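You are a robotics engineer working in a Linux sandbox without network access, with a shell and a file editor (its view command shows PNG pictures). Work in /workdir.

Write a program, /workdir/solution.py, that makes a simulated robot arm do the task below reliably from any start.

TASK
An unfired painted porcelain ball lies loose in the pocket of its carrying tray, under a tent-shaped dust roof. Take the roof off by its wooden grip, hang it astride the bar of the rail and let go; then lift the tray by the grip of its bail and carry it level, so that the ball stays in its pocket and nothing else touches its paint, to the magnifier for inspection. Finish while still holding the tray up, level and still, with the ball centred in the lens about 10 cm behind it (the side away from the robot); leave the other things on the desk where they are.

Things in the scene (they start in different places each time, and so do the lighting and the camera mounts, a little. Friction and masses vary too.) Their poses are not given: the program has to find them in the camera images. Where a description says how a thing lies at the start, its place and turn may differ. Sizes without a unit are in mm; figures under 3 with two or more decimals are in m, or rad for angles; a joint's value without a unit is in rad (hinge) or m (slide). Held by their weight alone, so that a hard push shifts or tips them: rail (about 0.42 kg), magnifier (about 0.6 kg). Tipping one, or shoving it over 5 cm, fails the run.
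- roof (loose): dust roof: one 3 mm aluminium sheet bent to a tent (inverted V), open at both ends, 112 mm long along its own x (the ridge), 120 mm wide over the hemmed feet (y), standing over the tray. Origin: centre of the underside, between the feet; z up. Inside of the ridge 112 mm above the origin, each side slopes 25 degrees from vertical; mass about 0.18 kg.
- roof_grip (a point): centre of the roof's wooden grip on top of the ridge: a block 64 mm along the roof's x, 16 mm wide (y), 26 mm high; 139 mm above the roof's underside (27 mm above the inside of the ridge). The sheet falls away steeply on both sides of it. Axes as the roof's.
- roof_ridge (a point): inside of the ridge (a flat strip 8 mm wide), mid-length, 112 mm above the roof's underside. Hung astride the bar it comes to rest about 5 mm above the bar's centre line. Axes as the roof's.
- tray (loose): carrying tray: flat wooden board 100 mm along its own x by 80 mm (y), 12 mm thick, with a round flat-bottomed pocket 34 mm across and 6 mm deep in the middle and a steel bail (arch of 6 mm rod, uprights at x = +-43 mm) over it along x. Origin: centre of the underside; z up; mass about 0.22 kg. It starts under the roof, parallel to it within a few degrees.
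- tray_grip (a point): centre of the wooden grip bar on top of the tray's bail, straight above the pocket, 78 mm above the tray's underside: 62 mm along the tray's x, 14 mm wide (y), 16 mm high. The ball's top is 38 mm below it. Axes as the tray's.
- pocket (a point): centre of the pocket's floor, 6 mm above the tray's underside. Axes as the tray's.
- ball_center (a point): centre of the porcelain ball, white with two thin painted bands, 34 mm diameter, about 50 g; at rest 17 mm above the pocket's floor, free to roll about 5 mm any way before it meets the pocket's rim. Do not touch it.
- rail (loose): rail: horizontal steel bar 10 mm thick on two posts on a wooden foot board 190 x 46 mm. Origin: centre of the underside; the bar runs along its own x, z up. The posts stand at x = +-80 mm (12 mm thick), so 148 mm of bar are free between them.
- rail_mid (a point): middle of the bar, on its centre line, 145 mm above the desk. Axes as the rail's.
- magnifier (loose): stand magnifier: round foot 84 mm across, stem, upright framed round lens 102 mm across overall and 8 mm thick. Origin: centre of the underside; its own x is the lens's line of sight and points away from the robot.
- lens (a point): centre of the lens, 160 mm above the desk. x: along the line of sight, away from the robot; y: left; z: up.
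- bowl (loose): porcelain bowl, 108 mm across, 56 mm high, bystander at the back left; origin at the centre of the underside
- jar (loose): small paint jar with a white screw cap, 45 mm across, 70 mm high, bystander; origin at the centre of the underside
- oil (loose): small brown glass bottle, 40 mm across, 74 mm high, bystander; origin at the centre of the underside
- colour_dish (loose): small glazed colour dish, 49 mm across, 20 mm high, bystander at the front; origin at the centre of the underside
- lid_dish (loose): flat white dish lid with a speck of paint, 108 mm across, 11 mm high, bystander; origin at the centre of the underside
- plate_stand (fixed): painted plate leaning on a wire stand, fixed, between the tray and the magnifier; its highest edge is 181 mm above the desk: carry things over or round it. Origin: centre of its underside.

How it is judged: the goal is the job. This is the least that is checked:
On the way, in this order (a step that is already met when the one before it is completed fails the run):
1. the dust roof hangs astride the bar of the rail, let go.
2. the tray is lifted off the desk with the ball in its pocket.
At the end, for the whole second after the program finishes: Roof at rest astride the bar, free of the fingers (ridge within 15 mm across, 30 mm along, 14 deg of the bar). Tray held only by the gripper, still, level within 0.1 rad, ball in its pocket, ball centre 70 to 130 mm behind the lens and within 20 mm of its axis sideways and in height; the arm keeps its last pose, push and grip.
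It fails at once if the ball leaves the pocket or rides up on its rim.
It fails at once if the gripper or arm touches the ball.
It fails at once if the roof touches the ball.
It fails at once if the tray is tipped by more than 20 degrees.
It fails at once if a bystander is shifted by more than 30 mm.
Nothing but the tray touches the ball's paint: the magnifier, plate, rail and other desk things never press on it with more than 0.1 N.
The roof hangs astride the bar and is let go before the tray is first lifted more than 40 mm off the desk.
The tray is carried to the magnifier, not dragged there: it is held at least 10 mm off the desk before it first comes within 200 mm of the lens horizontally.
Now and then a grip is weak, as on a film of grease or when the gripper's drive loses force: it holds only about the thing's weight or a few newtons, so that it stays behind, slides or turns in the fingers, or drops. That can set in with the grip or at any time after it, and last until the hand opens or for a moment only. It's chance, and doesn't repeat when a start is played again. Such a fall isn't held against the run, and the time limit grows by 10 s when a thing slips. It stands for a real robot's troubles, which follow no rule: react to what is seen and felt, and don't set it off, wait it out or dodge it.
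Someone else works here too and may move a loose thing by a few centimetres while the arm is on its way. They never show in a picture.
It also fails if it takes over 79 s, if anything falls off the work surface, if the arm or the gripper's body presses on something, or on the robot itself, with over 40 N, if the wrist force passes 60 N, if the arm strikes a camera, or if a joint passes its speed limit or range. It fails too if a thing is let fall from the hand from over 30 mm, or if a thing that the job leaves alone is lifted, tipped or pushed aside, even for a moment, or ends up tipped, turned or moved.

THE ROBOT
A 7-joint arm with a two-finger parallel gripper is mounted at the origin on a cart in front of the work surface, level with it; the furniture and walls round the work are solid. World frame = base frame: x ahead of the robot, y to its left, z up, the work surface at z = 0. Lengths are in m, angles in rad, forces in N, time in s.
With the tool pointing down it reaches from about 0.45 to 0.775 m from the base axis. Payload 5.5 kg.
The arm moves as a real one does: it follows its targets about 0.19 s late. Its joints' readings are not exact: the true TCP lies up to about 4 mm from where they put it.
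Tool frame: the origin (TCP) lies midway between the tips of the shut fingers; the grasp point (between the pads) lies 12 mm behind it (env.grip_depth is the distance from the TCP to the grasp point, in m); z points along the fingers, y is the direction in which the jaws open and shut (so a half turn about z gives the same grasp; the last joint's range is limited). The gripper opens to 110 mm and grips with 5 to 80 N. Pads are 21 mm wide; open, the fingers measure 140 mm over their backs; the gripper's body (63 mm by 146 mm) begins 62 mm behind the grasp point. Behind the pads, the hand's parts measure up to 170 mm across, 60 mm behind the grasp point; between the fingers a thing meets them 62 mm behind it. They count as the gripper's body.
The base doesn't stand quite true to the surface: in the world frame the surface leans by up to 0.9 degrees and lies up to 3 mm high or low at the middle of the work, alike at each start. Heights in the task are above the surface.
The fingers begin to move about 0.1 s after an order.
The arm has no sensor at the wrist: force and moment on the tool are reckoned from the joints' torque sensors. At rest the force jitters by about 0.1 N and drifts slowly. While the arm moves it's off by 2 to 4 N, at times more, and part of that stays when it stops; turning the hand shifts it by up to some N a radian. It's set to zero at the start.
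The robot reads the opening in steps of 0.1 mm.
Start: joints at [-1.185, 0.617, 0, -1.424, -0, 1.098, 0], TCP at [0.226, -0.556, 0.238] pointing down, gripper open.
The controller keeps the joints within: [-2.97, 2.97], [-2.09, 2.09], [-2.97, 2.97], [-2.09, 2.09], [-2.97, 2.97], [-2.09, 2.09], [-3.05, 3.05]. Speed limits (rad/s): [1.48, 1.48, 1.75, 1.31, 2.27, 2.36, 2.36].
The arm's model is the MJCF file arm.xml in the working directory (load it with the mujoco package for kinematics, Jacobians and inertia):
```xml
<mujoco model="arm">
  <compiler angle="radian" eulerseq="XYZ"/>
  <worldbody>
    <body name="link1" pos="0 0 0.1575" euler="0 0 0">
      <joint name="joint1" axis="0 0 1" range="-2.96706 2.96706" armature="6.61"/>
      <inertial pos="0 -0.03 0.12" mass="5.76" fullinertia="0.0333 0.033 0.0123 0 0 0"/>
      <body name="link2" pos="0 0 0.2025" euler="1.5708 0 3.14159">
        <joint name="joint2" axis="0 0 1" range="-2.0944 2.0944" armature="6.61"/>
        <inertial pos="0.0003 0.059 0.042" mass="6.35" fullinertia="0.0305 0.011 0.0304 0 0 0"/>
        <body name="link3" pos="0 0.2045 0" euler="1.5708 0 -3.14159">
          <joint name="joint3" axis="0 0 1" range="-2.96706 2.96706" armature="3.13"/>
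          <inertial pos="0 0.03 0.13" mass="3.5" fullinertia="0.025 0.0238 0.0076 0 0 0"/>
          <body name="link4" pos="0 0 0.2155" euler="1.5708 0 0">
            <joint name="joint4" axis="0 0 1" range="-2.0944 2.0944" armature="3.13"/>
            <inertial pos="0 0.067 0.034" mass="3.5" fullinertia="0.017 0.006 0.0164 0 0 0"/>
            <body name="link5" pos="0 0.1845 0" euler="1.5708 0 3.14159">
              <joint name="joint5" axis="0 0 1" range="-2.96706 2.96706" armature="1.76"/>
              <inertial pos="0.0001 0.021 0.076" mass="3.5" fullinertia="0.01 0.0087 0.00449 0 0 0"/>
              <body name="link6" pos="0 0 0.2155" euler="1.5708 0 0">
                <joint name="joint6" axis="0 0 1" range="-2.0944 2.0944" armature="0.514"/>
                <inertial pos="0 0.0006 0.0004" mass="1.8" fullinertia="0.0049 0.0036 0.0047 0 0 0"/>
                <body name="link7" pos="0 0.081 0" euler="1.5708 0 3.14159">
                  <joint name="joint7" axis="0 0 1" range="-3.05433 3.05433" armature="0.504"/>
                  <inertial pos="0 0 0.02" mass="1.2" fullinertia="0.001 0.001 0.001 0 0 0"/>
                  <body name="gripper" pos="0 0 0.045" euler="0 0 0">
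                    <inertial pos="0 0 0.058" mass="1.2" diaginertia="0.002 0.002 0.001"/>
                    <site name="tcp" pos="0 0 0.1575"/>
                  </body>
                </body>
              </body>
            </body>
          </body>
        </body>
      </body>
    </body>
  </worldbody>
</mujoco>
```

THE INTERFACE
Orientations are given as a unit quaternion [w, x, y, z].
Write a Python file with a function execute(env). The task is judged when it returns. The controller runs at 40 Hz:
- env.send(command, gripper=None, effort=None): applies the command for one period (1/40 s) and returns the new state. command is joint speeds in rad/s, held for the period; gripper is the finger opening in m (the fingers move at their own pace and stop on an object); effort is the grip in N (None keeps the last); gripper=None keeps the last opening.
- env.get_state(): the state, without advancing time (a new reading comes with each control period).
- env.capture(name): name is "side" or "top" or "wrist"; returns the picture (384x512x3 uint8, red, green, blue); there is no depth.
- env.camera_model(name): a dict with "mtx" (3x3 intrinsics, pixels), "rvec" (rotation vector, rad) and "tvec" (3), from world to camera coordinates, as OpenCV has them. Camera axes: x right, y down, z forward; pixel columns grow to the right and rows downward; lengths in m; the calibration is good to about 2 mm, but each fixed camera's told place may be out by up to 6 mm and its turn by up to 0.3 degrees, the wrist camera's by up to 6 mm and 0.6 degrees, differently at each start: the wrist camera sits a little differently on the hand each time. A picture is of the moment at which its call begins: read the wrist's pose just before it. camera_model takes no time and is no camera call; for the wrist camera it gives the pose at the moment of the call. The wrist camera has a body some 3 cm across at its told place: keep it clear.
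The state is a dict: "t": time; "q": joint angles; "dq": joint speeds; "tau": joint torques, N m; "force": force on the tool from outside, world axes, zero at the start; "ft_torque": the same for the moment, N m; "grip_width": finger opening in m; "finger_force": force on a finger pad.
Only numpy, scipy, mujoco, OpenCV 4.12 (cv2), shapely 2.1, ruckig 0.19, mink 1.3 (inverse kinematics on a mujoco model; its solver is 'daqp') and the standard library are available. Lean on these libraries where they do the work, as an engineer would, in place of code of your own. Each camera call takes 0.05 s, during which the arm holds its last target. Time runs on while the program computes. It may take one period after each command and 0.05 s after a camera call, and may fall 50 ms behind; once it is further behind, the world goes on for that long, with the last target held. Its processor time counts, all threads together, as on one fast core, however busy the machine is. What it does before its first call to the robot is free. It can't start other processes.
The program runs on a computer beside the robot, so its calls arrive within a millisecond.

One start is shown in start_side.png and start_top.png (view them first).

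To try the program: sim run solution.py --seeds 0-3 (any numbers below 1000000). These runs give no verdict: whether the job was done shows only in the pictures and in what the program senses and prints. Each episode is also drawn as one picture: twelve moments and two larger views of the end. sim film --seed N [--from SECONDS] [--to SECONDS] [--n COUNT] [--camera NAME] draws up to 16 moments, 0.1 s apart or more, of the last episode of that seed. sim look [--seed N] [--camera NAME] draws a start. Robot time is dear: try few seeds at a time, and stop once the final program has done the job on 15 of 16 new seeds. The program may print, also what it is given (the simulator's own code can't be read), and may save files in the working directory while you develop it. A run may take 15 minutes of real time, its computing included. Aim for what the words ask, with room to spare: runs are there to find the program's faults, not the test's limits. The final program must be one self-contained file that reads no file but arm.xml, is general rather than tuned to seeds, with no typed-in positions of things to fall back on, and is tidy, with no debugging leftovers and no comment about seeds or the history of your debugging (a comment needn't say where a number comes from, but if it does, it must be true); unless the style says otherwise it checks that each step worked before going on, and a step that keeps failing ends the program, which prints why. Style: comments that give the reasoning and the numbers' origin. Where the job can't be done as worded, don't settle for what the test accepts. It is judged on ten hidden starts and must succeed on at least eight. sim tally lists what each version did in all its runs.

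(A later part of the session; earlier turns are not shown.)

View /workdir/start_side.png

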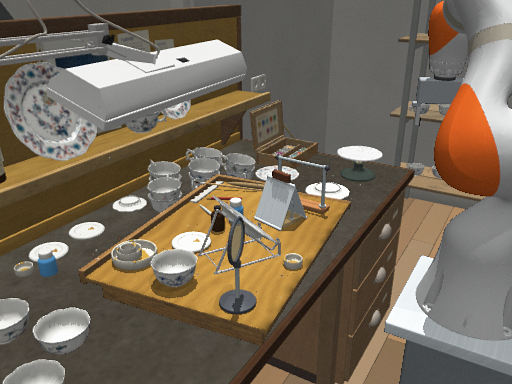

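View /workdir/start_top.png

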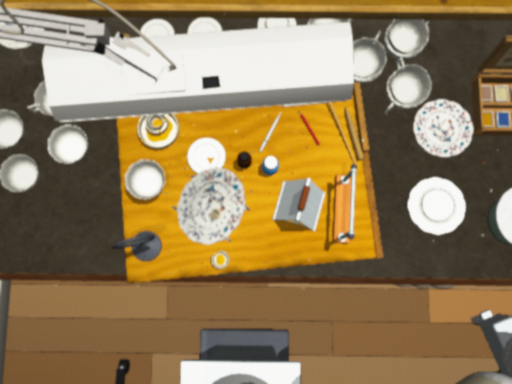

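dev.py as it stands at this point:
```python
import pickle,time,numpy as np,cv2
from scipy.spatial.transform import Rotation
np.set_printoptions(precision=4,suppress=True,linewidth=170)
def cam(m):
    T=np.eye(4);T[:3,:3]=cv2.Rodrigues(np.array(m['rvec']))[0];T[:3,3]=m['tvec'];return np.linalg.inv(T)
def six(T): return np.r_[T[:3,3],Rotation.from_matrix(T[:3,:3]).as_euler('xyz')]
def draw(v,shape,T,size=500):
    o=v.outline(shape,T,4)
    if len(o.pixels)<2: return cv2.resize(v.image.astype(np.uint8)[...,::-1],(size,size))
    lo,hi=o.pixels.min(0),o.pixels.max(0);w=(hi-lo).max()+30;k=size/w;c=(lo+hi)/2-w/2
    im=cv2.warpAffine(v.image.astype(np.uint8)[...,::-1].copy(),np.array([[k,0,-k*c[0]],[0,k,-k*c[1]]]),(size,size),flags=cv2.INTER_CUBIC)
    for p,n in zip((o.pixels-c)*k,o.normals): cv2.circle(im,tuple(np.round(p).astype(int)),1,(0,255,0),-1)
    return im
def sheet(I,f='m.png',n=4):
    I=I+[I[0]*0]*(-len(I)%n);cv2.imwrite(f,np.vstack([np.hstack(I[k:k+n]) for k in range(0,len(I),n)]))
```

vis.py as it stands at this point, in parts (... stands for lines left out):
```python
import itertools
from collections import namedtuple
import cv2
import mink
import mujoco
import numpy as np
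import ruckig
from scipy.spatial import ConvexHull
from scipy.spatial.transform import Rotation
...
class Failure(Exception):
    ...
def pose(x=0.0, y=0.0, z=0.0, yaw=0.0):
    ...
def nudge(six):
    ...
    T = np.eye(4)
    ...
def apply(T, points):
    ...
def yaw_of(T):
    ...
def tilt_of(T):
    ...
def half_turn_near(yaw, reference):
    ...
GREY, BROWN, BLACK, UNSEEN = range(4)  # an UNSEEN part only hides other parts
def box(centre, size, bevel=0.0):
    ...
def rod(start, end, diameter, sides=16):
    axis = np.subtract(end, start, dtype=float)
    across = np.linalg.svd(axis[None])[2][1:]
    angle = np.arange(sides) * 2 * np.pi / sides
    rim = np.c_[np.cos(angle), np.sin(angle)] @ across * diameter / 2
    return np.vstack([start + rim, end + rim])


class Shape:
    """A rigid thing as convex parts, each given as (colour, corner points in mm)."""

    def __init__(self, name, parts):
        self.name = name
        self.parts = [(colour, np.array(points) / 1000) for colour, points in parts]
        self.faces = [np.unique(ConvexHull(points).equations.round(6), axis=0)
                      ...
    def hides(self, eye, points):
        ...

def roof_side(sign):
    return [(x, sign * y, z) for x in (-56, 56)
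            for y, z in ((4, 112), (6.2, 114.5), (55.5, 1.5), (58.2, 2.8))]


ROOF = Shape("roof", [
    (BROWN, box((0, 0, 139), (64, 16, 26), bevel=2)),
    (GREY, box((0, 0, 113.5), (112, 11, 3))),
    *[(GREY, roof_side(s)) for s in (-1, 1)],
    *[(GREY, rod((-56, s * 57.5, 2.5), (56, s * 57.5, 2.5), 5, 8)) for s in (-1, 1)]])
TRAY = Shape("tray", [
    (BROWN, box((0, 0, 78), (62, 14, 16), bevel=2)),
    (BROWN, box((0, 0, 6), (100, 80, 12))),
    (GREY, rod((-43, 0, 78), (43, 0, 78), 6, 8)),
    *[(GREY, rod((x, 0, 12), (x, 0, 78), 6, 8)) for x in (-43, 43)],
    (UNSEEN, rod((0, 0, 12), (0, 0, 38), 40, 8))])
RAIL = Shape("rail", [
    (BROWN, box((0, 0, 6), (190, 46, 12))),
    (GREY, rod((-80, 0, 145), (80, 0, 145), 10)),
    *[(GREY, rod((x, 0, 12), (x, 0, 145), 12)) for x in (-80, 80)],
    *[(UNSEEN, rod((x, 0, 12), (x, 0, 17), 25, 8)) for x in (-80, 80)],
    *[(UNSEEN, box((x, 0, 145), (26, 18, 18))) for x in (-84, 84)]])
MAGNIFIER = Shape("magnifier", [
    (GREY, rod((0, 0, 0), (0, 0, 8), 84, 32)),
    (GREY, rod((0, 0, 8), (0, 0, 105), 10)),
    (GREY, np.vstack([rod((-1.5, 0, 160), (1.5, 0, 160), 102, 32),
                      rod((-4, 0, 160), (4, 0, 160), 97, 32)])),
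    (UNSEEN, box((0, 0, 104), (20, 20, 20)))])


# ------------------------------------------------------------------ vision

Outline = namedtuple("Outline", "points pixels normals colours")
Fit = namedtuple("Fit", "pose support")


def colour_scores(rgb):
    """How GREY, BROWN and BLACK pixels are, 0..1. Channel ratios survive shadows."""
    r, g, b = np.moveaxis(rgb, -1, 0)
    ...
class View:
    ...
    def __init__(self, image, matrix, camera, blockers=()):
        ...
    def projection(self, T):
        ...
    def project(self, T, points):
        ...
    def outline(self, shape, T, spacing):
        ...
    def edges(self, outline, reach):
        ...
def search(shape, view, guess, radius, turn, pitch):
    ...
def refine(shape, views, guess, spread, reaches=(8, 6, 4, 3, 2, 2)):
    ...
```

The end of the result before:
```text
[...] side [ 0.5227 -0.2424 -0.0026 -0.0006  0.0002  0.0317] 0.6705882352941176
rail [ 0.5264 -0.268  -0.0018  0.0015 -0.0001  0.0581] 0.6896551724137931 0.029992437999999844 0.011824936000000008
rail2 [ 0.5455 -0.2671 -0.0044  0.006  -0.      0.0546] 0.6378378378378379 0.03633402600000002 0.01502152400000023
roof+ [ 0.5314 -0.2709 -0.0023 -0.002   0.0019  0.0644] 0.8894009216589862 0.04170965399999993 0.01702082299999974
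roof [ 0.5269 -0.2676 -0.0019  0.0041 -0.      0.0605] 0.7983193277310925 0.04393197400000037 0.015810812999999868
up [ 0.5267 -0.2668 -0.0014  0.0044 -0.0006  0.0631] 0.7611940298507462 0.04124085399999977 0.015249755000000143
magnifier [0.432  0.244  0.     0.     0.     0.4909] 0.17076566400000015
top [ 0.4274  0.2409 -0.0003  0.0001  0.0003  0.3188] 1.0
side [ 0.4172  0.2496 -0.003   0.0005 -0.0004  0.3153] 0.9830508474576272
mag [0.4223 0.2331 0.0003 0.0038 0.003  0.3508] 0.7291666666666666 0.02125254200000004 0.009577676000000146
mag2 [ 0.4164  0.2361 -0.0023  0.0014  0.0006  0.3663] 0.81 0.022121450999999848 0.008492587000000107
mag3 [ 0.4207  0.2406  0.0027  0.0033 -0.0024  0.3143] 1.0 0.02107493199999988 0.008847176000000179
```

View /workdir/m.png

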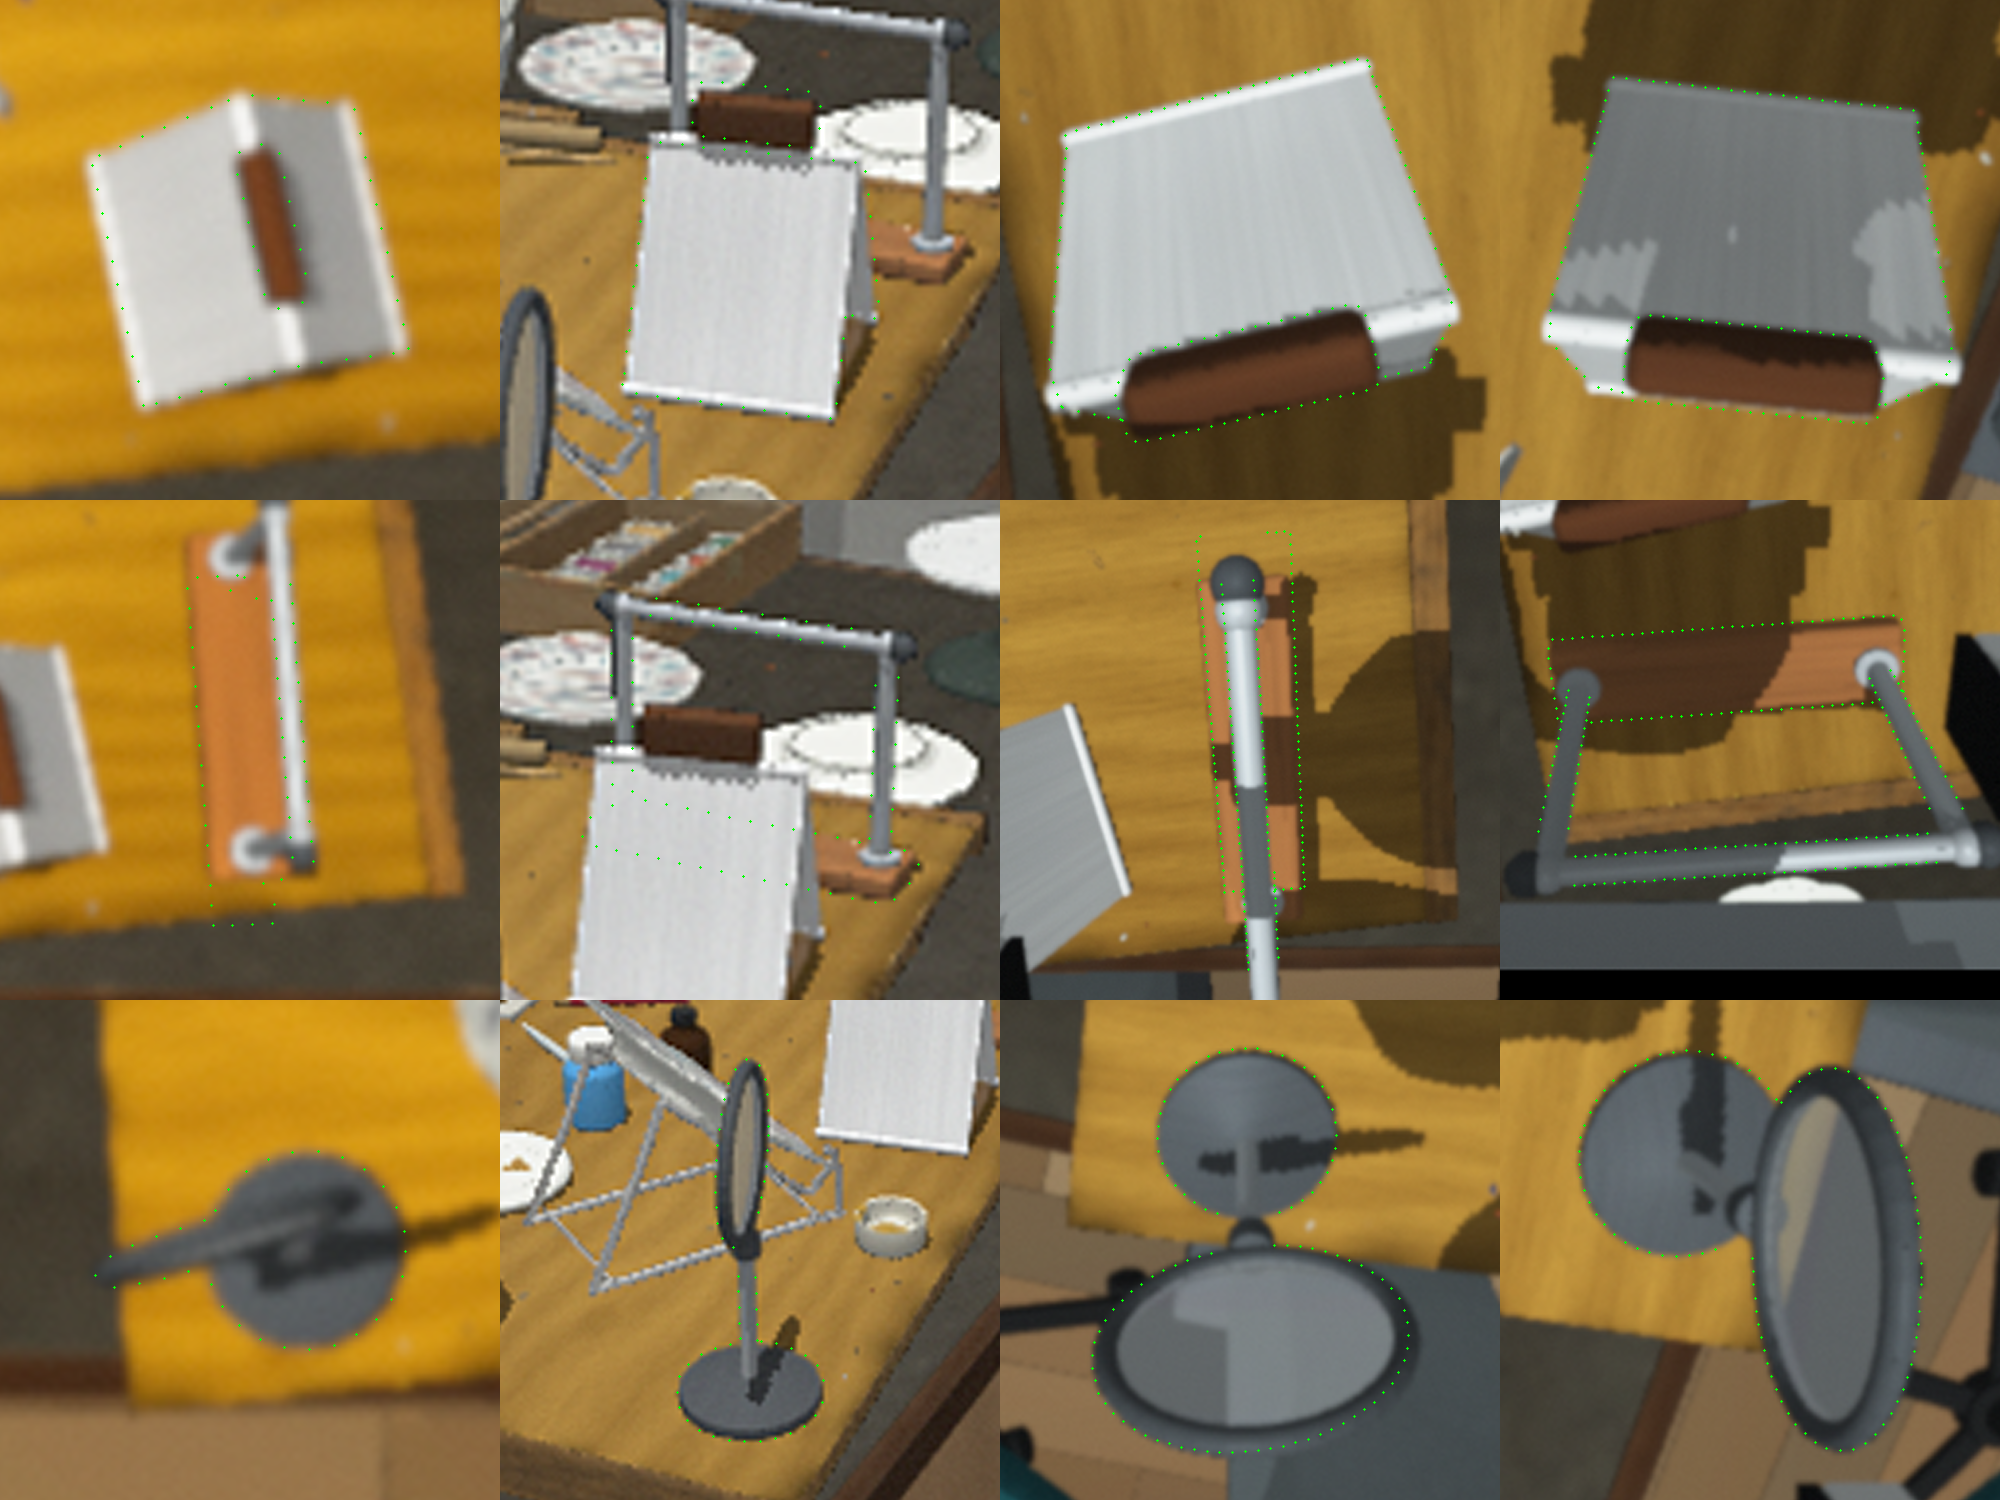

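```bash
cd /workdir; python - <<'E'
s=open('vis.py').read()
s=s.replace('''class Shape:''','''def knob(centre, diameter):
    return np.vstack([rod(np.add(centre, (-h, 0, 0)), np.add(centre, (h, 0, 0)),
                          np.sqrt(diameter ** 2 - 4 * h ** 2), 10)
                      for h in diameter * np.array([0.12, 0.35, 0.48])])


class Shape:''')
s=s.replace('''    *[(UNSEEN, rod((x, 0, 12), (x, 0, 17), 25, 8)) for x in (-80, 80)],
    *[(UNSEEN, box((x, 0, 145), (26, 18, 18))) for x in (-84, 84)]])''','''    *[(GREY, rod((x, 0, 12), (x, 0, 16), 22)) for x in (-80, 80)],
    *[(GREY, knob((x, 0, 145), 14.5)) for x in (-88, -80, 80, 88)]])''')
s=s.replace('''bevel=2)),
    (GREY, box((0, 0, 113.5)''','''bevel=3)),
    (GREY, box((0, 0, 113.5)''')
open('vis.py','w').write(s)
E
cat > ba.py <<'E'
from vis import *;from dev import *
from scipy.optimize import least_squares
def bundle(shots,obs,T0,free_k=True,block=None):
    # obs: list of (shot index, shape, key)
    keys=list(T0);x=np.zeros(10+6*len(keys))
    def view(i,x):
        s=shots[i];K=s['m']['mtx'].copy();K[0,0]*=1+x[6];K[1,1]*=1+x[6];K[:2,2]+=x[7:9]
        return View(s['im'] if x is cur else np.zeros((1,1,3)),K,cam(s['m'])@nudge(x[:6]))
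    P=lambda k,x:T0[k]@nudge(x[10+6*keys.index(k):][:6])
    for reach in(10,8,5,3,3,2,2):
        cur=x;C=[]
        for i,sh,k in obs:
            v=view(i,x);o=v.outline(sh,P(k,x),3);d,w=v.edges(o,reach);C.append((i,k,o,o.pixels+d[:,None]*o.normals,w))
        cur=None
        def res(x):
            r=[]
            for i,k,o,t,w in C:
                v=view(i,x);u=v.project(P(k,x),o.points);c=v.matrix[:2,2];u=c+(u-c)*(1+x[9]*(((u-c)/316)**2).sum(1,keepdims=True));r.append(((u-t)*o.normals).sum(1)*np.sqrt(w))
            return np.r_[np.concatenate(r),x[:3]/.006,x[3:6]/.01,x[6:10]/(np.array([.02,2,2,.1]) if free_k else 1e-5)]
        R=least_squares(res,x,loss='cauchy',f_scale=reach/4,x_scale='jac',max_nfev=8);x=R.x
    print('cost',R.cost,np.median(abs(R.fun)),'mount',x[:10])
    for k in keys:print(k,six(P(k,x)))
    cur=x
    return {i:view(i,x) for i in range(len(shots))},{k:P(k,x) for k in keys},x
if __name__=='__main__':
    S,L=pickle.load(open('d/p1.pkl','rb'));S=[s for s in S if s['name']=='wrist'];ix={s['tag']:i for i,s in enumerate(S)}
    obs=[(ix[t],sh,sh.name) for sh,tags in((ROOF,['rail','rail2','roof+','roof-','roof','roofn','up']),(RAIL,['rail','rail2','roof+','roof-','roof','up']),(MAGNIFIER,['mag','mag2','mag3'])) for t in tags]
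    T0=dict(roof=pose(.491,-.123,0,.222),rail=pose(.529,-.267,0,.06),magnifier=pose(.42,.237,0,.32))
    for fk in(True,False):V,P,x=bundle(S,obs,T0,fk)
    sheet([draw(V[ix[t]],sh,P[sh.name],660) for t,sh in[('roof+',ROOF),('roofn',ROOF),('rail2',ROOF),('rail2',RAIL),('up',RAIL),('mag3',MAGNIFIER)]],n=3)
    for t in('start','w0.06','w0.02'):
        i=ix[t];v=V[i];R,p=S[i]['fk'];H=np.eye(4);H[:3,:3]=R;H[:3,3]=p;M=np.linalg.inv(H)@v.camera
        big=cv2.resize(S[i]['im'].max(2),None,fx=4,fy=4,interpolation=cv2.INTER_LINEAR);m=(big<50).astype(np.uint8);m[:960]=0
        for c in cv2.findContours(m,0,1)[0]:
            if 4000<cv2.contourArea(c)<40000:
                uv=(cv2.approxPolyDP(c,6,True)[:,0]+.5)/4-.5;d=np.c_[uv,np.ones(len(uv))]@np.linalg.inv(v.matrix).T@M[:3,:3].T;y=np.sign(d[:,1].mean())*S[i]['st']['grip_width']/2
                print(t);print(np.c_[uv,M[:3,3]+d*((y-M[1,3])/d[:,1:2])])
E
OMP_NUM_THREADS=1 python ba.py
```

View /workdir/m.png

```text
cost 247.68782192885277 0.2703753300808321 mount [-0.0047 -0.0038 -0.0005 -0.0003  0.0111  0.0072  0.0049  0.2327  0.7903  0.0075]
roof [ 0.4933 -0.1227 -0.004   0.0082 -0.0021  0.2144]
rail [ 0.53   -0.266  -0.0047  0.0064 -0.0008  0.0556]
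magnifier [ 0.4222  0.2378 -0.0001  0.0023 -0.      0.3161]
cost 257.1099944114443 0.26663638061710415 mount [-0.0048 -0.0035 -0.0005  0.0012  0.0109  0.0068  0.      0.      0.      0.    ]
roof [ 0.4932 -0.1227 -0.0019  0.0079 -0.0015  0.2145]
rail [ 0.5302 -0.2662 -0.0025  0.0051 -0.0004  0.0549]
magnifier [0.422  0.2377 0.002  0.0024 0.0016 0.3173]
start
[[146.125  252.125   -0.0117   0.0552  -0.0045]
 [140.375  253.375   -0.0146   0.0552  -0.011 ]
 [118.375  283.625   -0.0146   0.0552  -0.0343]
 [126.125  326.125    0.0052   0.0552  -0.0338]
 [131.875  324.875    0.0087   0.0552  -0.029 ]
 [150.875  289.375    0.0085   0.0552  -0.0047]]
start
[[378.875  251.125   -0.0099  -0.0552  -0.0023]
 [373.625  287.625    0.0111  -0.0552  -0.0014]
 [394.125  323.125    0.0113  -0.0552  -0.0268]
 [399.125  323.875    0.0082  -0.0552  -0.0309]
 [406.875  281.875   -0.0123  -0.0552  -0.0317]
 [385.375  253.625   -0.0126  -0.0552  -0.0097]]
w0.06
[[199.875  250.875   -0.0124   0.03    -0.005 ]
 [193.875  251.625   -0.0185   0.03    -0.0172]
 [181.625  283.125   -0.0182   0.03    -0.0398]
 [186.875  326.625    0.002    0.03    -0.0383]
 [193.375  324.875    0.0096   0.03    -0.0285]
 [203.125  290.375    0.0098   0.03    -0.0041]]
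w0.06
[[326.375  250.125   -0.0105  -0.03    -0.0019]
 [323.875  255.125   -0.0053  -0.03     0.0027]
 [322.625  287.125    0.0121  -0.03     0.001 ]
 [333.375  322.125    0.013   -0.03    -0.0237]
 [338.875  324.625    0.0073  -0.03    -0.032 ]
 [340.875  321.625    0.0039  -0.03    -0.0343]
 [344.125  282.125   -0.014   -0.03    -0.034 ]
 [331.125  250.875   -0.015   -0.03    -0.0111]]
w0.06
[[460.375  239.625   -0.0605  -0.03    -0.0922]
 [440.375  239.625   -0.058   -0.03    -0.0872]
 [441.875  244.625   -0.0574  -0.03    -0.0879]
 [413.875  268.125   -0.0481  -0.03    -0.0802]
 [409.125  279.125   -0.0447  -0.03    -0.0791]
 [409.875  286.125   -0.0435  -0.03    -0.0798]
 [411.375  279.625   -0.0452  -0.03    -0.08  ]
 [418.125  269.625   -0.0487  -0.03    -0.0819]
 [425.875  264.875   -0.0512  -0.03    -0.0842]
 [427.875  266.125   -0.0514  -0.03    -0.0849]
 [445.375  249.125   -0.0571  -0.03    -0.089 ]
 [452.125  247.125   -0.0584  -0.03    -0.0907]]
w0.06
[[431.625  239.625   -0.0568  -0.03    -0.0846]
 [420.125  239.875   -0.0548  -0.03    -0.0808]
 [393.875  264.875   -0.0436  -0.03    -0.0714]
 [385.875  261.625   -0.0419  -0.03    -0.0669]
 [382.125  263.125   -0.0403  -0.03    -0.0649]
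 [380.125  270.625   -0.0376  -0.03    -0.0642]
 [385.875  274.625   -0.0387  -0.03    -0.0679]
 [387.375  271.625   -0.04    -0.03    -0.0685]
 [394.125  274.875   -0.0414  -0.03    -0.0722]]
w0.02
[[240.625  250.625   -0.0202   0.01    -0.0197]
 [235.875  251.125   -0.0326   0.01    -0.0432]
 [231.625  282.125   -0.0323   0.01    -0.0608]
 [233.125  323.625   -0.0185   0.01    -0.0611]
 [235.875  326.875   -0.0102   0.01    -0.0529]
 [240.375  324.625    0.0055   0.01    -0.0335]
 [243.125  297.125    0.0087   0.01    -0.0113]
 [243.125  259.375   -0.007    0.01    -0.0037]]
w0.02
[[283.625  249.875   -0.0074  -0.01     0.0046]
 [281.375  288.125    0.022   -0.01     0.0147]
 [285.375  324.875    0.023   -0.01    -0.0134]
 [291.875  325.625    0.0015  -0.01    -0.039 ]
 [294.125  281.125   -0.0197  -0.01    -0.0416]
 [289.375  251.125   -0.0216  -0.01    -0.0231]]
w0.02
[[461.375  239.625   -0.0747  -0.01    -0.1206]
 [440.125  239.625   -0.0737  -0.01    -0.1186]
 [441.625  244.875   -0.0735  -0.01    -0.1189]
 [421.375  260.125   -0.0712  -0.01    -0.1169]
 [413.125  269.125   -0.0698  -0.01    -0.1159]
 [409.125  278.625   -0.0688  -0.01    -0.1156]
 [409.875  286.625   -0.0682  -0.01    -0.1159]
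 [417.125  271.125   -0.07    -0.01    -0.1165]
 [428.375  266.625   -0.0712  -0.01    -0.1179]
 [431.875  261.625   -0.0718  -0.01    -0.1182]
 [436.875  259.875   -0.0722  -0.01    -0.1187]
 [439.125  255.125   -0.0727  -0.01    -0.1188]
 [453.625  246.875   -0.0739  -0.01    -0.1201]]
w0.02
[[431.625  239.625   -0.0732  -0.01    -0.1177]
 [420.125  239.875   -0.0725  -0.01    -0.1162]
 [393.875  264.875   -0.0683  -0.01    -0.1127]
 [386.125  261.625   -0.0677  -0.01    -0.1111]
 [382.375  262.875   -0.0671  -0.01    -0.1103]
 [380.125  270.625   -0.0661  -0.01    -0.11  ]
 [386.125  274.875   -0.0665  -0.01    -0.1115]
 [387.125  271.625   -0.0669  -0.01    -0.1116]
 [394.625  274.625   -0.0676  -0.01    -0.1131]]
```

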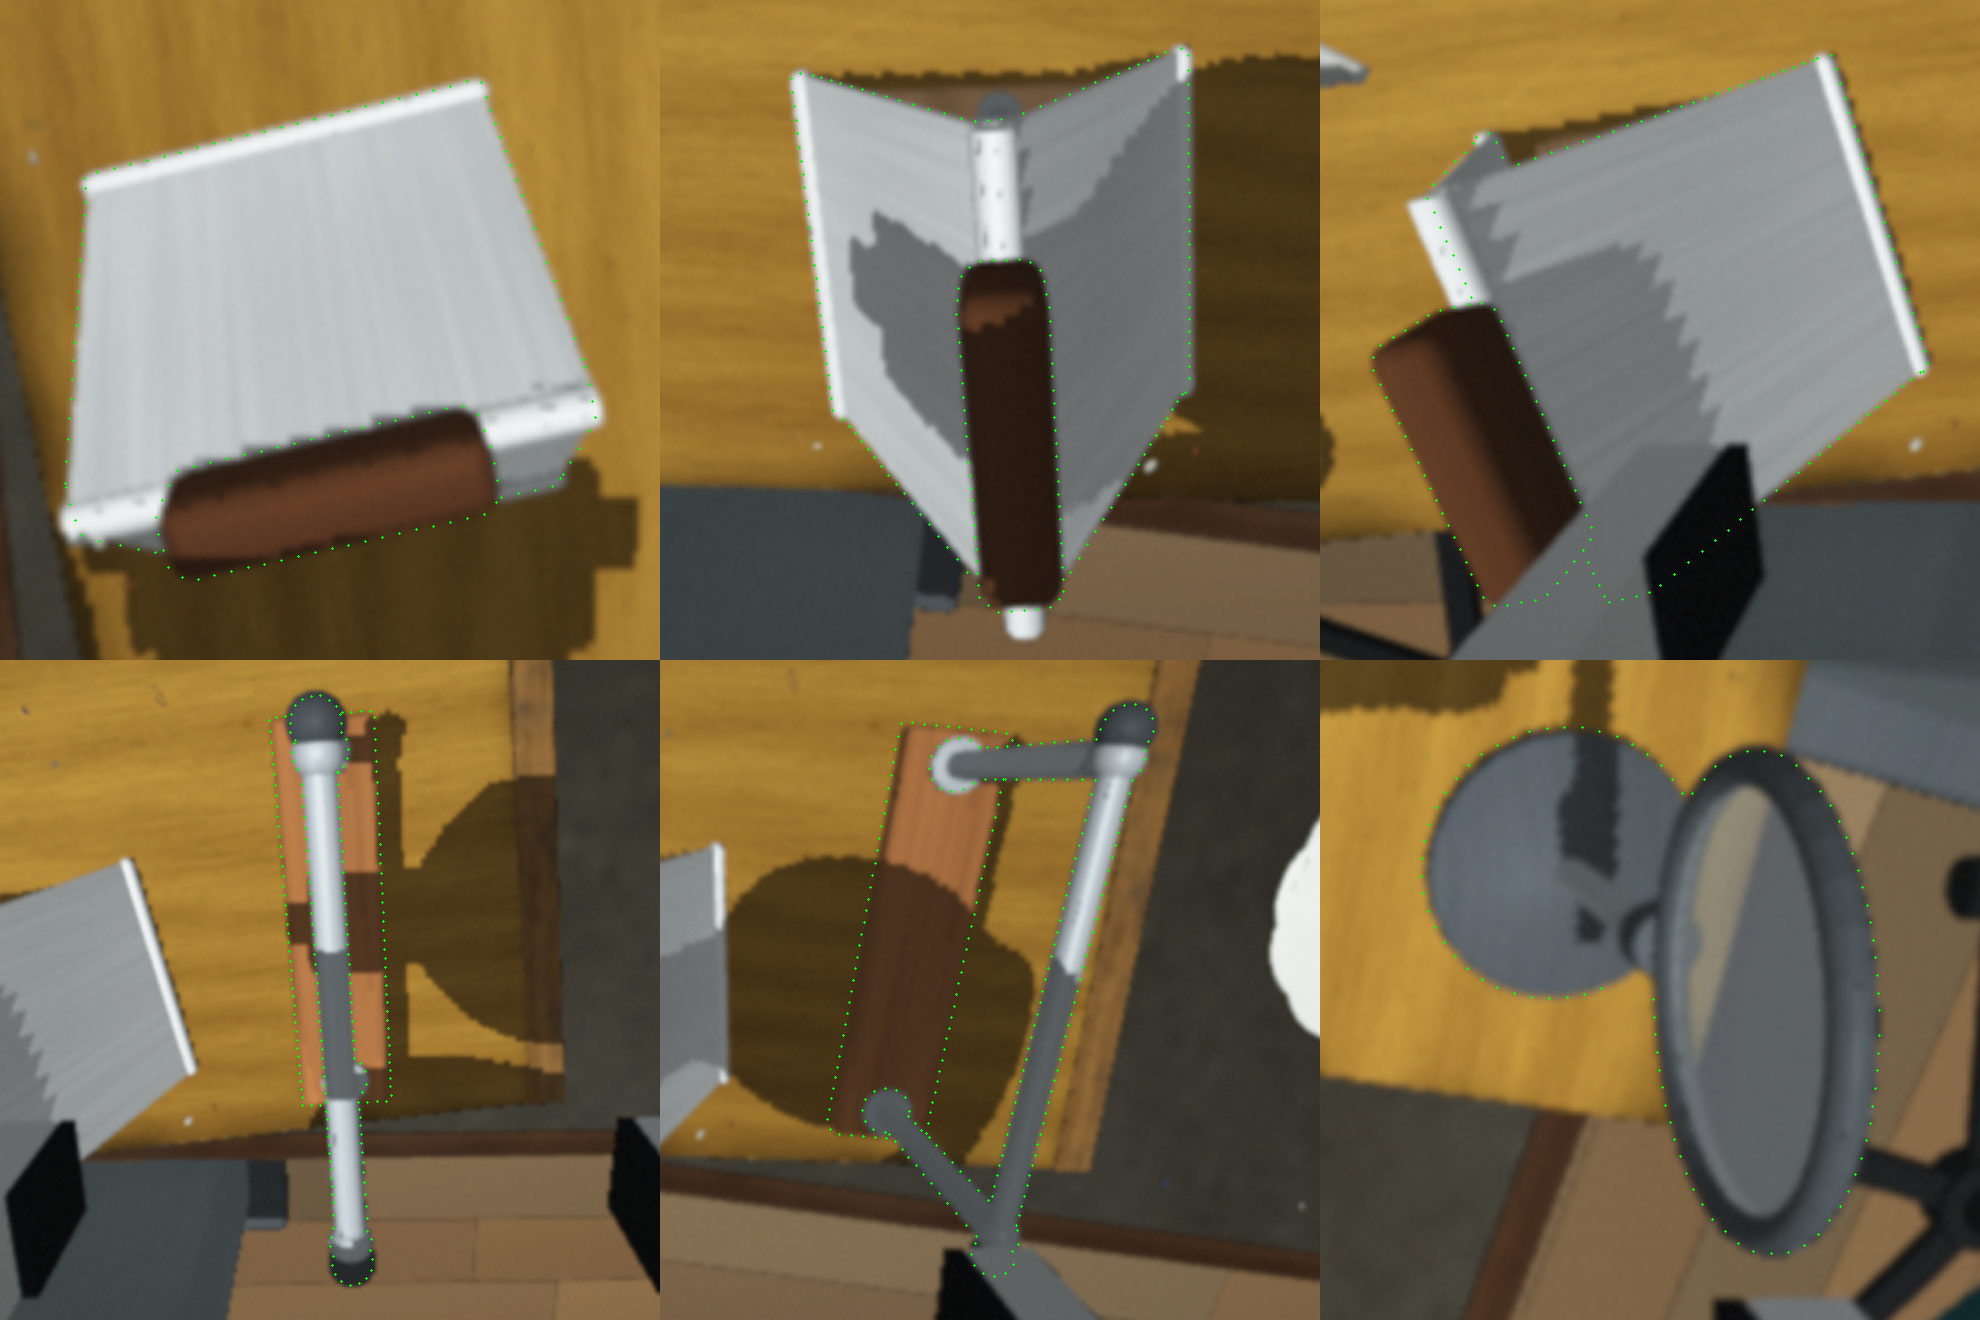

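```bash
cd /workdir; cat base.py > probe2.py; cat >> probe2.py <<'E'
def execute(env):
    A=Arm(env);A.shot('start',('side','top','wrist'))
    n='d/s_%d.pkl'%int(abs(A.shots[0]['m']['tvec'][0])*1e7);pickle.dump(A.shots,open(n,'wb'));print(n)
E
sim run probe2.py --seeds 0-11 | grep d/s_ | tr -d ' ' > starts.txt
python - <<'E'
s=open('vis.py').read()
s=s.replace("(GREY, box((0, 0, 113.5), (112, 11, 3)))","(GREY, rod((-56, 0, 121), (56, 0, 121), 8, 8))")
s=s.replace("((4, 112), (6.2, 114.5), (55.5, 1.5), (58.2, 2.8))","((0.5, 119.5), (3.2, 120.8), (55.5, 1.5), (58.2, 2.8))")
s=s.replace("knob((x, 0, 145), 14.5)","knob((x, 0, 145), 15.5)").replace("box((0, 0, 6), (190, 46, 12))","box((0, 0, 6), (190, 46, 12), bevel=2)")
s=s.replace('''

# ------------------------------------------------------------------ vision''','''

def hand_shape(opening):
    """Pads, fingers and body in the hand frame (origin TCP, x to the camera, z up)."""
    gap = 500 * opening - 0.7
    return Shape("hand", [
        *[(BLACK, box((0, s * (gap + 2), 16), (21, 4, 25))) for s in (-1, 1)],
        *[(UNSEEN, box((0, s * (gap + 11), 42), (23, 13, 80))) for s in (-1, 1)],
        (UNSEEN, box((0, 0, 95), (66, 170, 44)))])


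# ------------------------------------------------------------------ vision''')
open('vis.py','w').write(s)
E
cat > t2.py <<'E'
from vis import *;from dev import *
sp=[.02,.02,.004,.005,.005,.2];I=[];M=[]
for f in open('starts.txt').read().split():
    S=pickle.load(open(f,'rb'));side,top,wr=[View(s['im'],s['m']['mtx'],cam(s['m'])) for s in S]
    R,p=S[2]['fk'];H=np.eye(4);H[:3,:3]=R@np.diag([-1,1,-1]);H[:3,3]=p
    wr.camera=np.linalg.inv(H)@wr.camera;hs=hand_shape(S[2]['st']['grip_width'])
    ft=refine(hs,[wr],np.eye(4),[.004]*3+[.005]*3,(20,14,8,4,3,2));print(six(ft.pose),round(ft.support,2),wr.camera[:3,3],(np.linalg.inv(ft.pose)@wr.camera)[:3,3],wr.matrix[[0,0,1],[0,2,2]]);I.append(draw(wr,hs,ft.pose,1000)[350:650]);M.append(six(ft.pose))
    out=[]
    for sh in(ROOF,RAIL,MAGNIFIER):
        T=search(sh,top,pose(.56,0,0),(.2,.38),np.pi/2,.008);T=refine(sh,[top],T,sp,(3,3,2)).pose;T=search(sh,top,T,.03,0,.003);g=refine(sh,[top],T,sp,(3,2,2));out+=[six(g.pose)[[0,1,5]],round(g.support,2)]
    print('      ',*out)
print(np.mean(M,0),np.std(M,0));sheet(I[:8],n=2)
E
OMP_NUM_THREADS=1 python t2.py; cp m.png m2.png; OMP_NUM_THREADS=1 python ba.py | head -8
```

View /workdir/m2.png

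```text
[-0.0043 -0.0027 -0.0003  0.0008 -0.      0.0023] 0.71 [ 0.0797 -0.0027  0.1381] [ 0.084  -0.0001  0.1384] [315.9816 262.7939 194.0865]
       [ 0.4988 -0.1229  0.2123] 1.0 [ 0.5351 -0.2657  0.0532] 0.96 [0.4273 0.2409 0.3108] 1.0
[-0.0038  0.0035 -0.001   0.001  -0.      0.0001] 0.56 [ 0.0797 -0.0027  0.1381] [ 0.0835 -0.0061  0.1391] [315.9816 262.7939 194.0865]
       [ 0.5028 -0.0957 -1.3792] 0.98 [ 0.55   -0.3122 -0.0501] 0.94 [0.4566 0.2243 0.2715] 1.0
[-0.0056 -0.0016 -0.0028 -0.0004  0.     -0.002 ] 0.77 [ 0.0797 -0.0028  0.1381] [ 0.0853 -0.0011  0.1409] [315.9816 262.7939 194.0865]
       [ 0.5655 -0.1841  1.3404] 1.0 [ 0.5618 -0.3223 -0.0213] 0.9 [0.4979 0.2516 0.3506] 1.0
[-0.0007 -0.001   0.0003 -0.0007  0.0001 -0.0004] 0.77 [ 0.0797 -0.0027  0.1381] [ 0.0804 -0.0018  0.1378] [315.9816 262.7939 194.0865]
       [ 0.5934 -0.167   0.493 ] 1.0 [ 0.545  -0.318   0.0589] 0.96 [0.4872 0.2265 0.4809] 1.0
[-0.0002 -0.0009 -0.0058  0.0018 -0.0001  0.0021] 0.81 [ 0.0797 -0.0027  0.1381] [ 0.0799 -0.0017  0.1439] [315.9816 262.7939 194.0865]
       [ 0.5014 -0.1907 -1.1546] 1.0 [ 0.5501 -0.3294  0.1111] 0.81 [0.45   0.2245 0.2529] 1.0
[ 0.0029 -0.0022 -0.0038 -0.0019  0.0002 -0.0022] 0.79 [ 0.0797 -0.0027  0.1381] [ 0.0767 -0.0006  0.1419] [315.9816 262.7939 194.0865]
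       [ 0.5444 -0.2057  1.3378] 1.0 [ 0.5478 -0.3389  0.0905] 0.63 [0.4364 0.2545 0.476 ] 1.0
[-0.0012 -0.0027  0.0022 -0.      0.0002  0.0014] 0.8 [ 0.0797 -0.0027  0.1381] [ 0.0808 -0.0002  0.136 ] [315.9816 262.7939 194.0865]
       [ 0.5498 -0.2014  0.0221] 1.0 [ 0.5683 -0.3351  0.0836] 0.96 [0.4477 0.2492 0.559 ] 0.97
[-0.0013  0.0007 -0.0004  0.0004  0.0003 -0.0001] 0.79 [ 0.0797 -0.0027  0.1381] [ 0.081  -0.0034  0.1385] [315.9816 262.7939 194.0865]
       [ 0.595  -0.1972  1.4523] 0.9 [ 0.5592 -0.3176  0.0023] 0.94 [0.4323 0.2282 0.4784] 1.0
[-0.0025  0.0014 -0.0008 -0.0007 -0.0002 -0.0016] 0.76 [ 0.0797 -0.0027  0.1381] [ 0.0822 -0.0041  0.1389] [315.9816 262.7939 194.0865]
       [ 0.4905 -0.0991  0.1719] 1.0 [ 0.5488 -0.3323  0.0717] 0.96 [0.4375 0.2032 0.4378] 0.97
[-0.001  -0.0032 -0.0006  0.0005 -0.0001  0.0001] 0.78 [ 0.0797 -0.0027  0.1381] [0.0807 0.0005 0.1387] [315.9816 262.7939 194.0865]
       [ 0.5429 -0.1752  0.5897] 1.0 [ 0.5398 -0.3242  0.115 ] 0.94 [0.4471 0.1924 0.3119] 1.0
[-0.0048  0.0029 -0.0045 -0.0002  0.     -0.0011] 0.8 [ 0.0797 -0.0027  0.1381] [ 0.0845 -0.0055  0.1427] [315.9816 262.7939 194.0865]
       [ 0.512  -0.1493  1.6304] 1.0 [ 0.5562 -0.3281  0.0749] 0.98 [0.4639 0.1956 0.2597] 0.97
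[-0.006  -0.0025 -0.0041 -0.0003 -0.     -0.001 ] 0.81 [ 0.0797 -0.0027  0.1381] [ 0.0857 -0.0002  0.1422] [315.9816 262.7939 194.0865]
       [ 0.5425 -0.1699  1.2479] 1.0 [ 0.5443 -0.2921 -0.0859] 0.84 [0.4317 0.233  0.5205] 0.94
[-0.0024 -0.0007 -0.0018  0.      0.     -0.0002] [0.0025 0.0022 0.0023 0.0009 0.0001 0.0014]
cost 229.77306962928512 0.24442808887762824 mount [-0.0047 -0.004  -0.0005 -0.0012  0.0113  0.0072  0.0072  0.2392  1.1738  0.0083]
roof [ 0.4933 -0.1227 -0.0046  0.0078 -0.0022  0.2145]
rail [ 0.5299 -0.2658 -0.0053  0.0074  0.0009  0.0553]
magnifier [ 0.4223  0.2378 -0.0007  0.0021 -0.0006  0.3161]
cost 238.4188535323588 0.24741737693561938 mount [-0.0048 -0.0035 -0.0005  0.0011  0.0109  0.0067  0.     -0.      0.      0.    ]
roof [ 0.4932 -0.1227 -0.0018  0.0079 -0.0018  0.215 ]
rail [ 0.53   -0.2661 -0.0024  0.0053  0.0027  0.0541]
magnifier [0.4221 0.2377 0.0021 0.0023 0.0017 0.3175]
```

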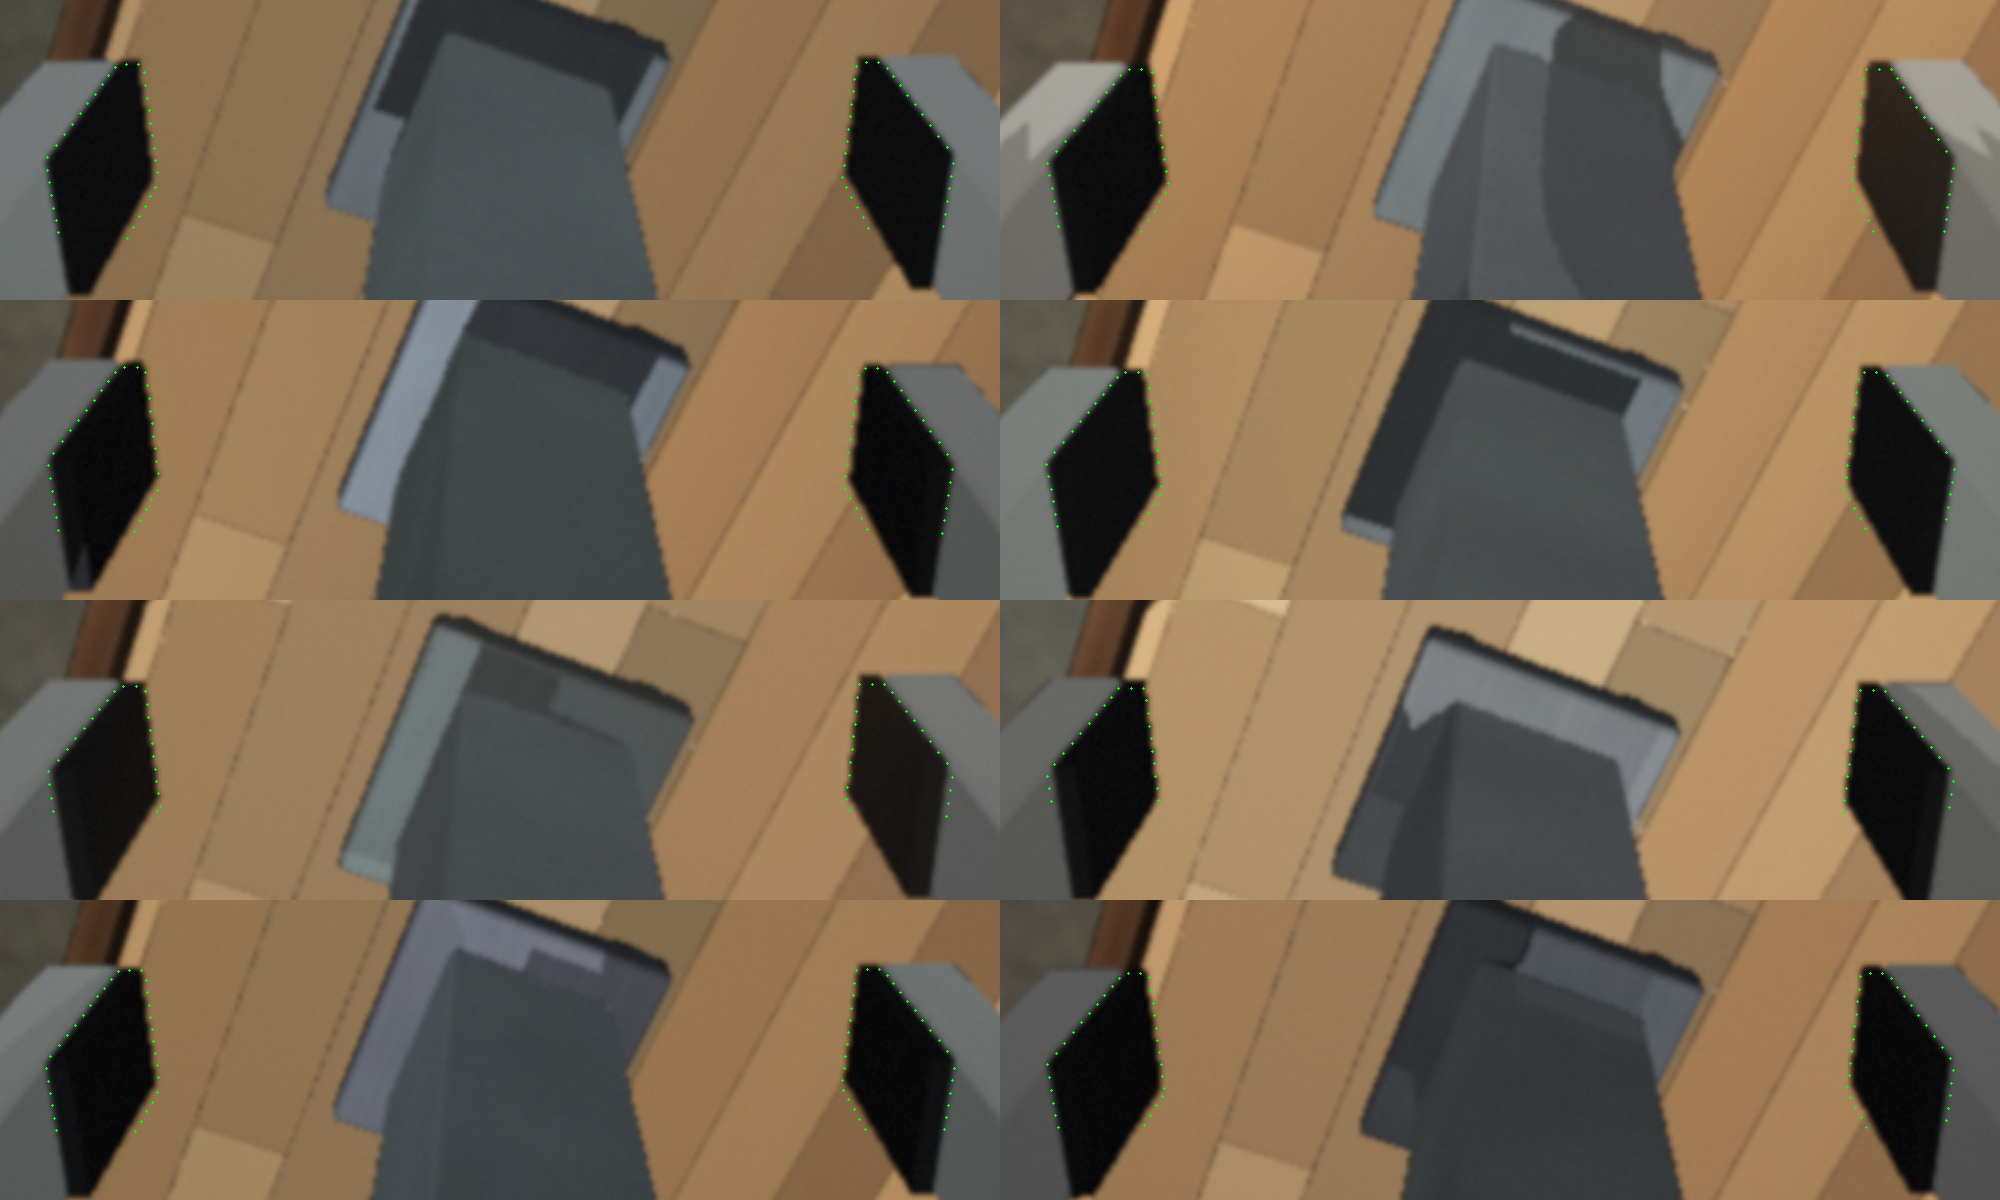

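```bash
cd /workdir; cat > t3.py <<'E'
from vis import *;from dev import *
from scipy.optimize import minimize
W=[]
for f in open('starts.txt').read().split()[:6]:
    s=pickle.load(open(f,'rb'))[2];R,p=s['fk'];H=np.eye(4);H[:3,:3]=R@np.diag([-1,1,-1]);H[:3,3]=p
    W.append((View(s['im'],s['m']['mtx'],np.linalg.inv(H)@cam(s['m'])),s['st']['grip_width']))
print([w for _,w in W])
def f(x,pr=False):
    c=0
    for v,w in W:
        hs=Shape('h',[(BLACK,box((0,s*(55+x[0]+x[1]/2),15),(x[2],x[1],x[3]))) for s in(-1,1)])
        ft=refine(hs,[v],np.eye(4),[.004]*3+[.005]*3,(20,14,8,4,3,2));d,s=v.edges(v.outline(hs,ft.pose,2),2);c+=np.minimum(d**2,1).mean()
        if pr:print(six(ft.pose),ft.support)
    return c/6
x0=np.array([0,4,21,25.]);r=minimize(f,x0,method='Nelder-Mead',options=dict(maxfev=120,initial_simplex=np.vstack([x0,x0+np.eye(4)])));print(r.x,r.fun);f(r.x,True);print(f(x0,True))
E
OMP_NUM_THREADS=1 python t3.py
```

```text
[0.11046600000000001, 0.11046600000000001, 0.11046600000000001, 0.11046600000000001, 0.11046600000000001, 0.11046600000000001]
[ 0.3259  2.9031 20.7987 26.3085] 0.06150827789099178
[-0.0039 -0.0026  0.0004  0.0038 -0.0003  0.0034] 0.9772727272727273
[-0.0031  0.0033 -0.0004  0.0011  0.0001  0.0014] 0.7931034482758621
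[-0.0052 -0.0017 -0.0021 -0.0036 -0.0001 -0.0039] 0.9651162790697675
[-0.0003 -0.0009  0.001   0.0019  0.0004  0.0014] 1.0
[ 0.0002 -0.0009 -0.0061  0.0021  0.0002  0.0042] 0.9759036144578314
[ 0.0034 -0.0023 -0.0042 -0.0021 -0.0001 -0.0036] 0.9880952380952381
[-0.0049 -0.0026 -0.0003  0.0011 -0.0002  0.0029] 0.7386363636363636
[-0.0032  0.0034 -0.0011  0.0016 -0.0002  0.0005] 0.6781609195402298
[-0.0059 -0.0016 -0.0029  0.0006 -0.      0.0003] 0.8372093023255814
[-0.0012 -0.0009  0.0003  0.0008 -0.      0.0013] 0.7303370786516854
[-0.0007 -0.0008 -0.0069  0.0018 -0.      0.0025] 0.8192771084337349
[ 0.0026 -0.0022 -0.0051 -0.0007 -0.0002 -0.0016] 0.7857142857142857
0.4825901759073852
```

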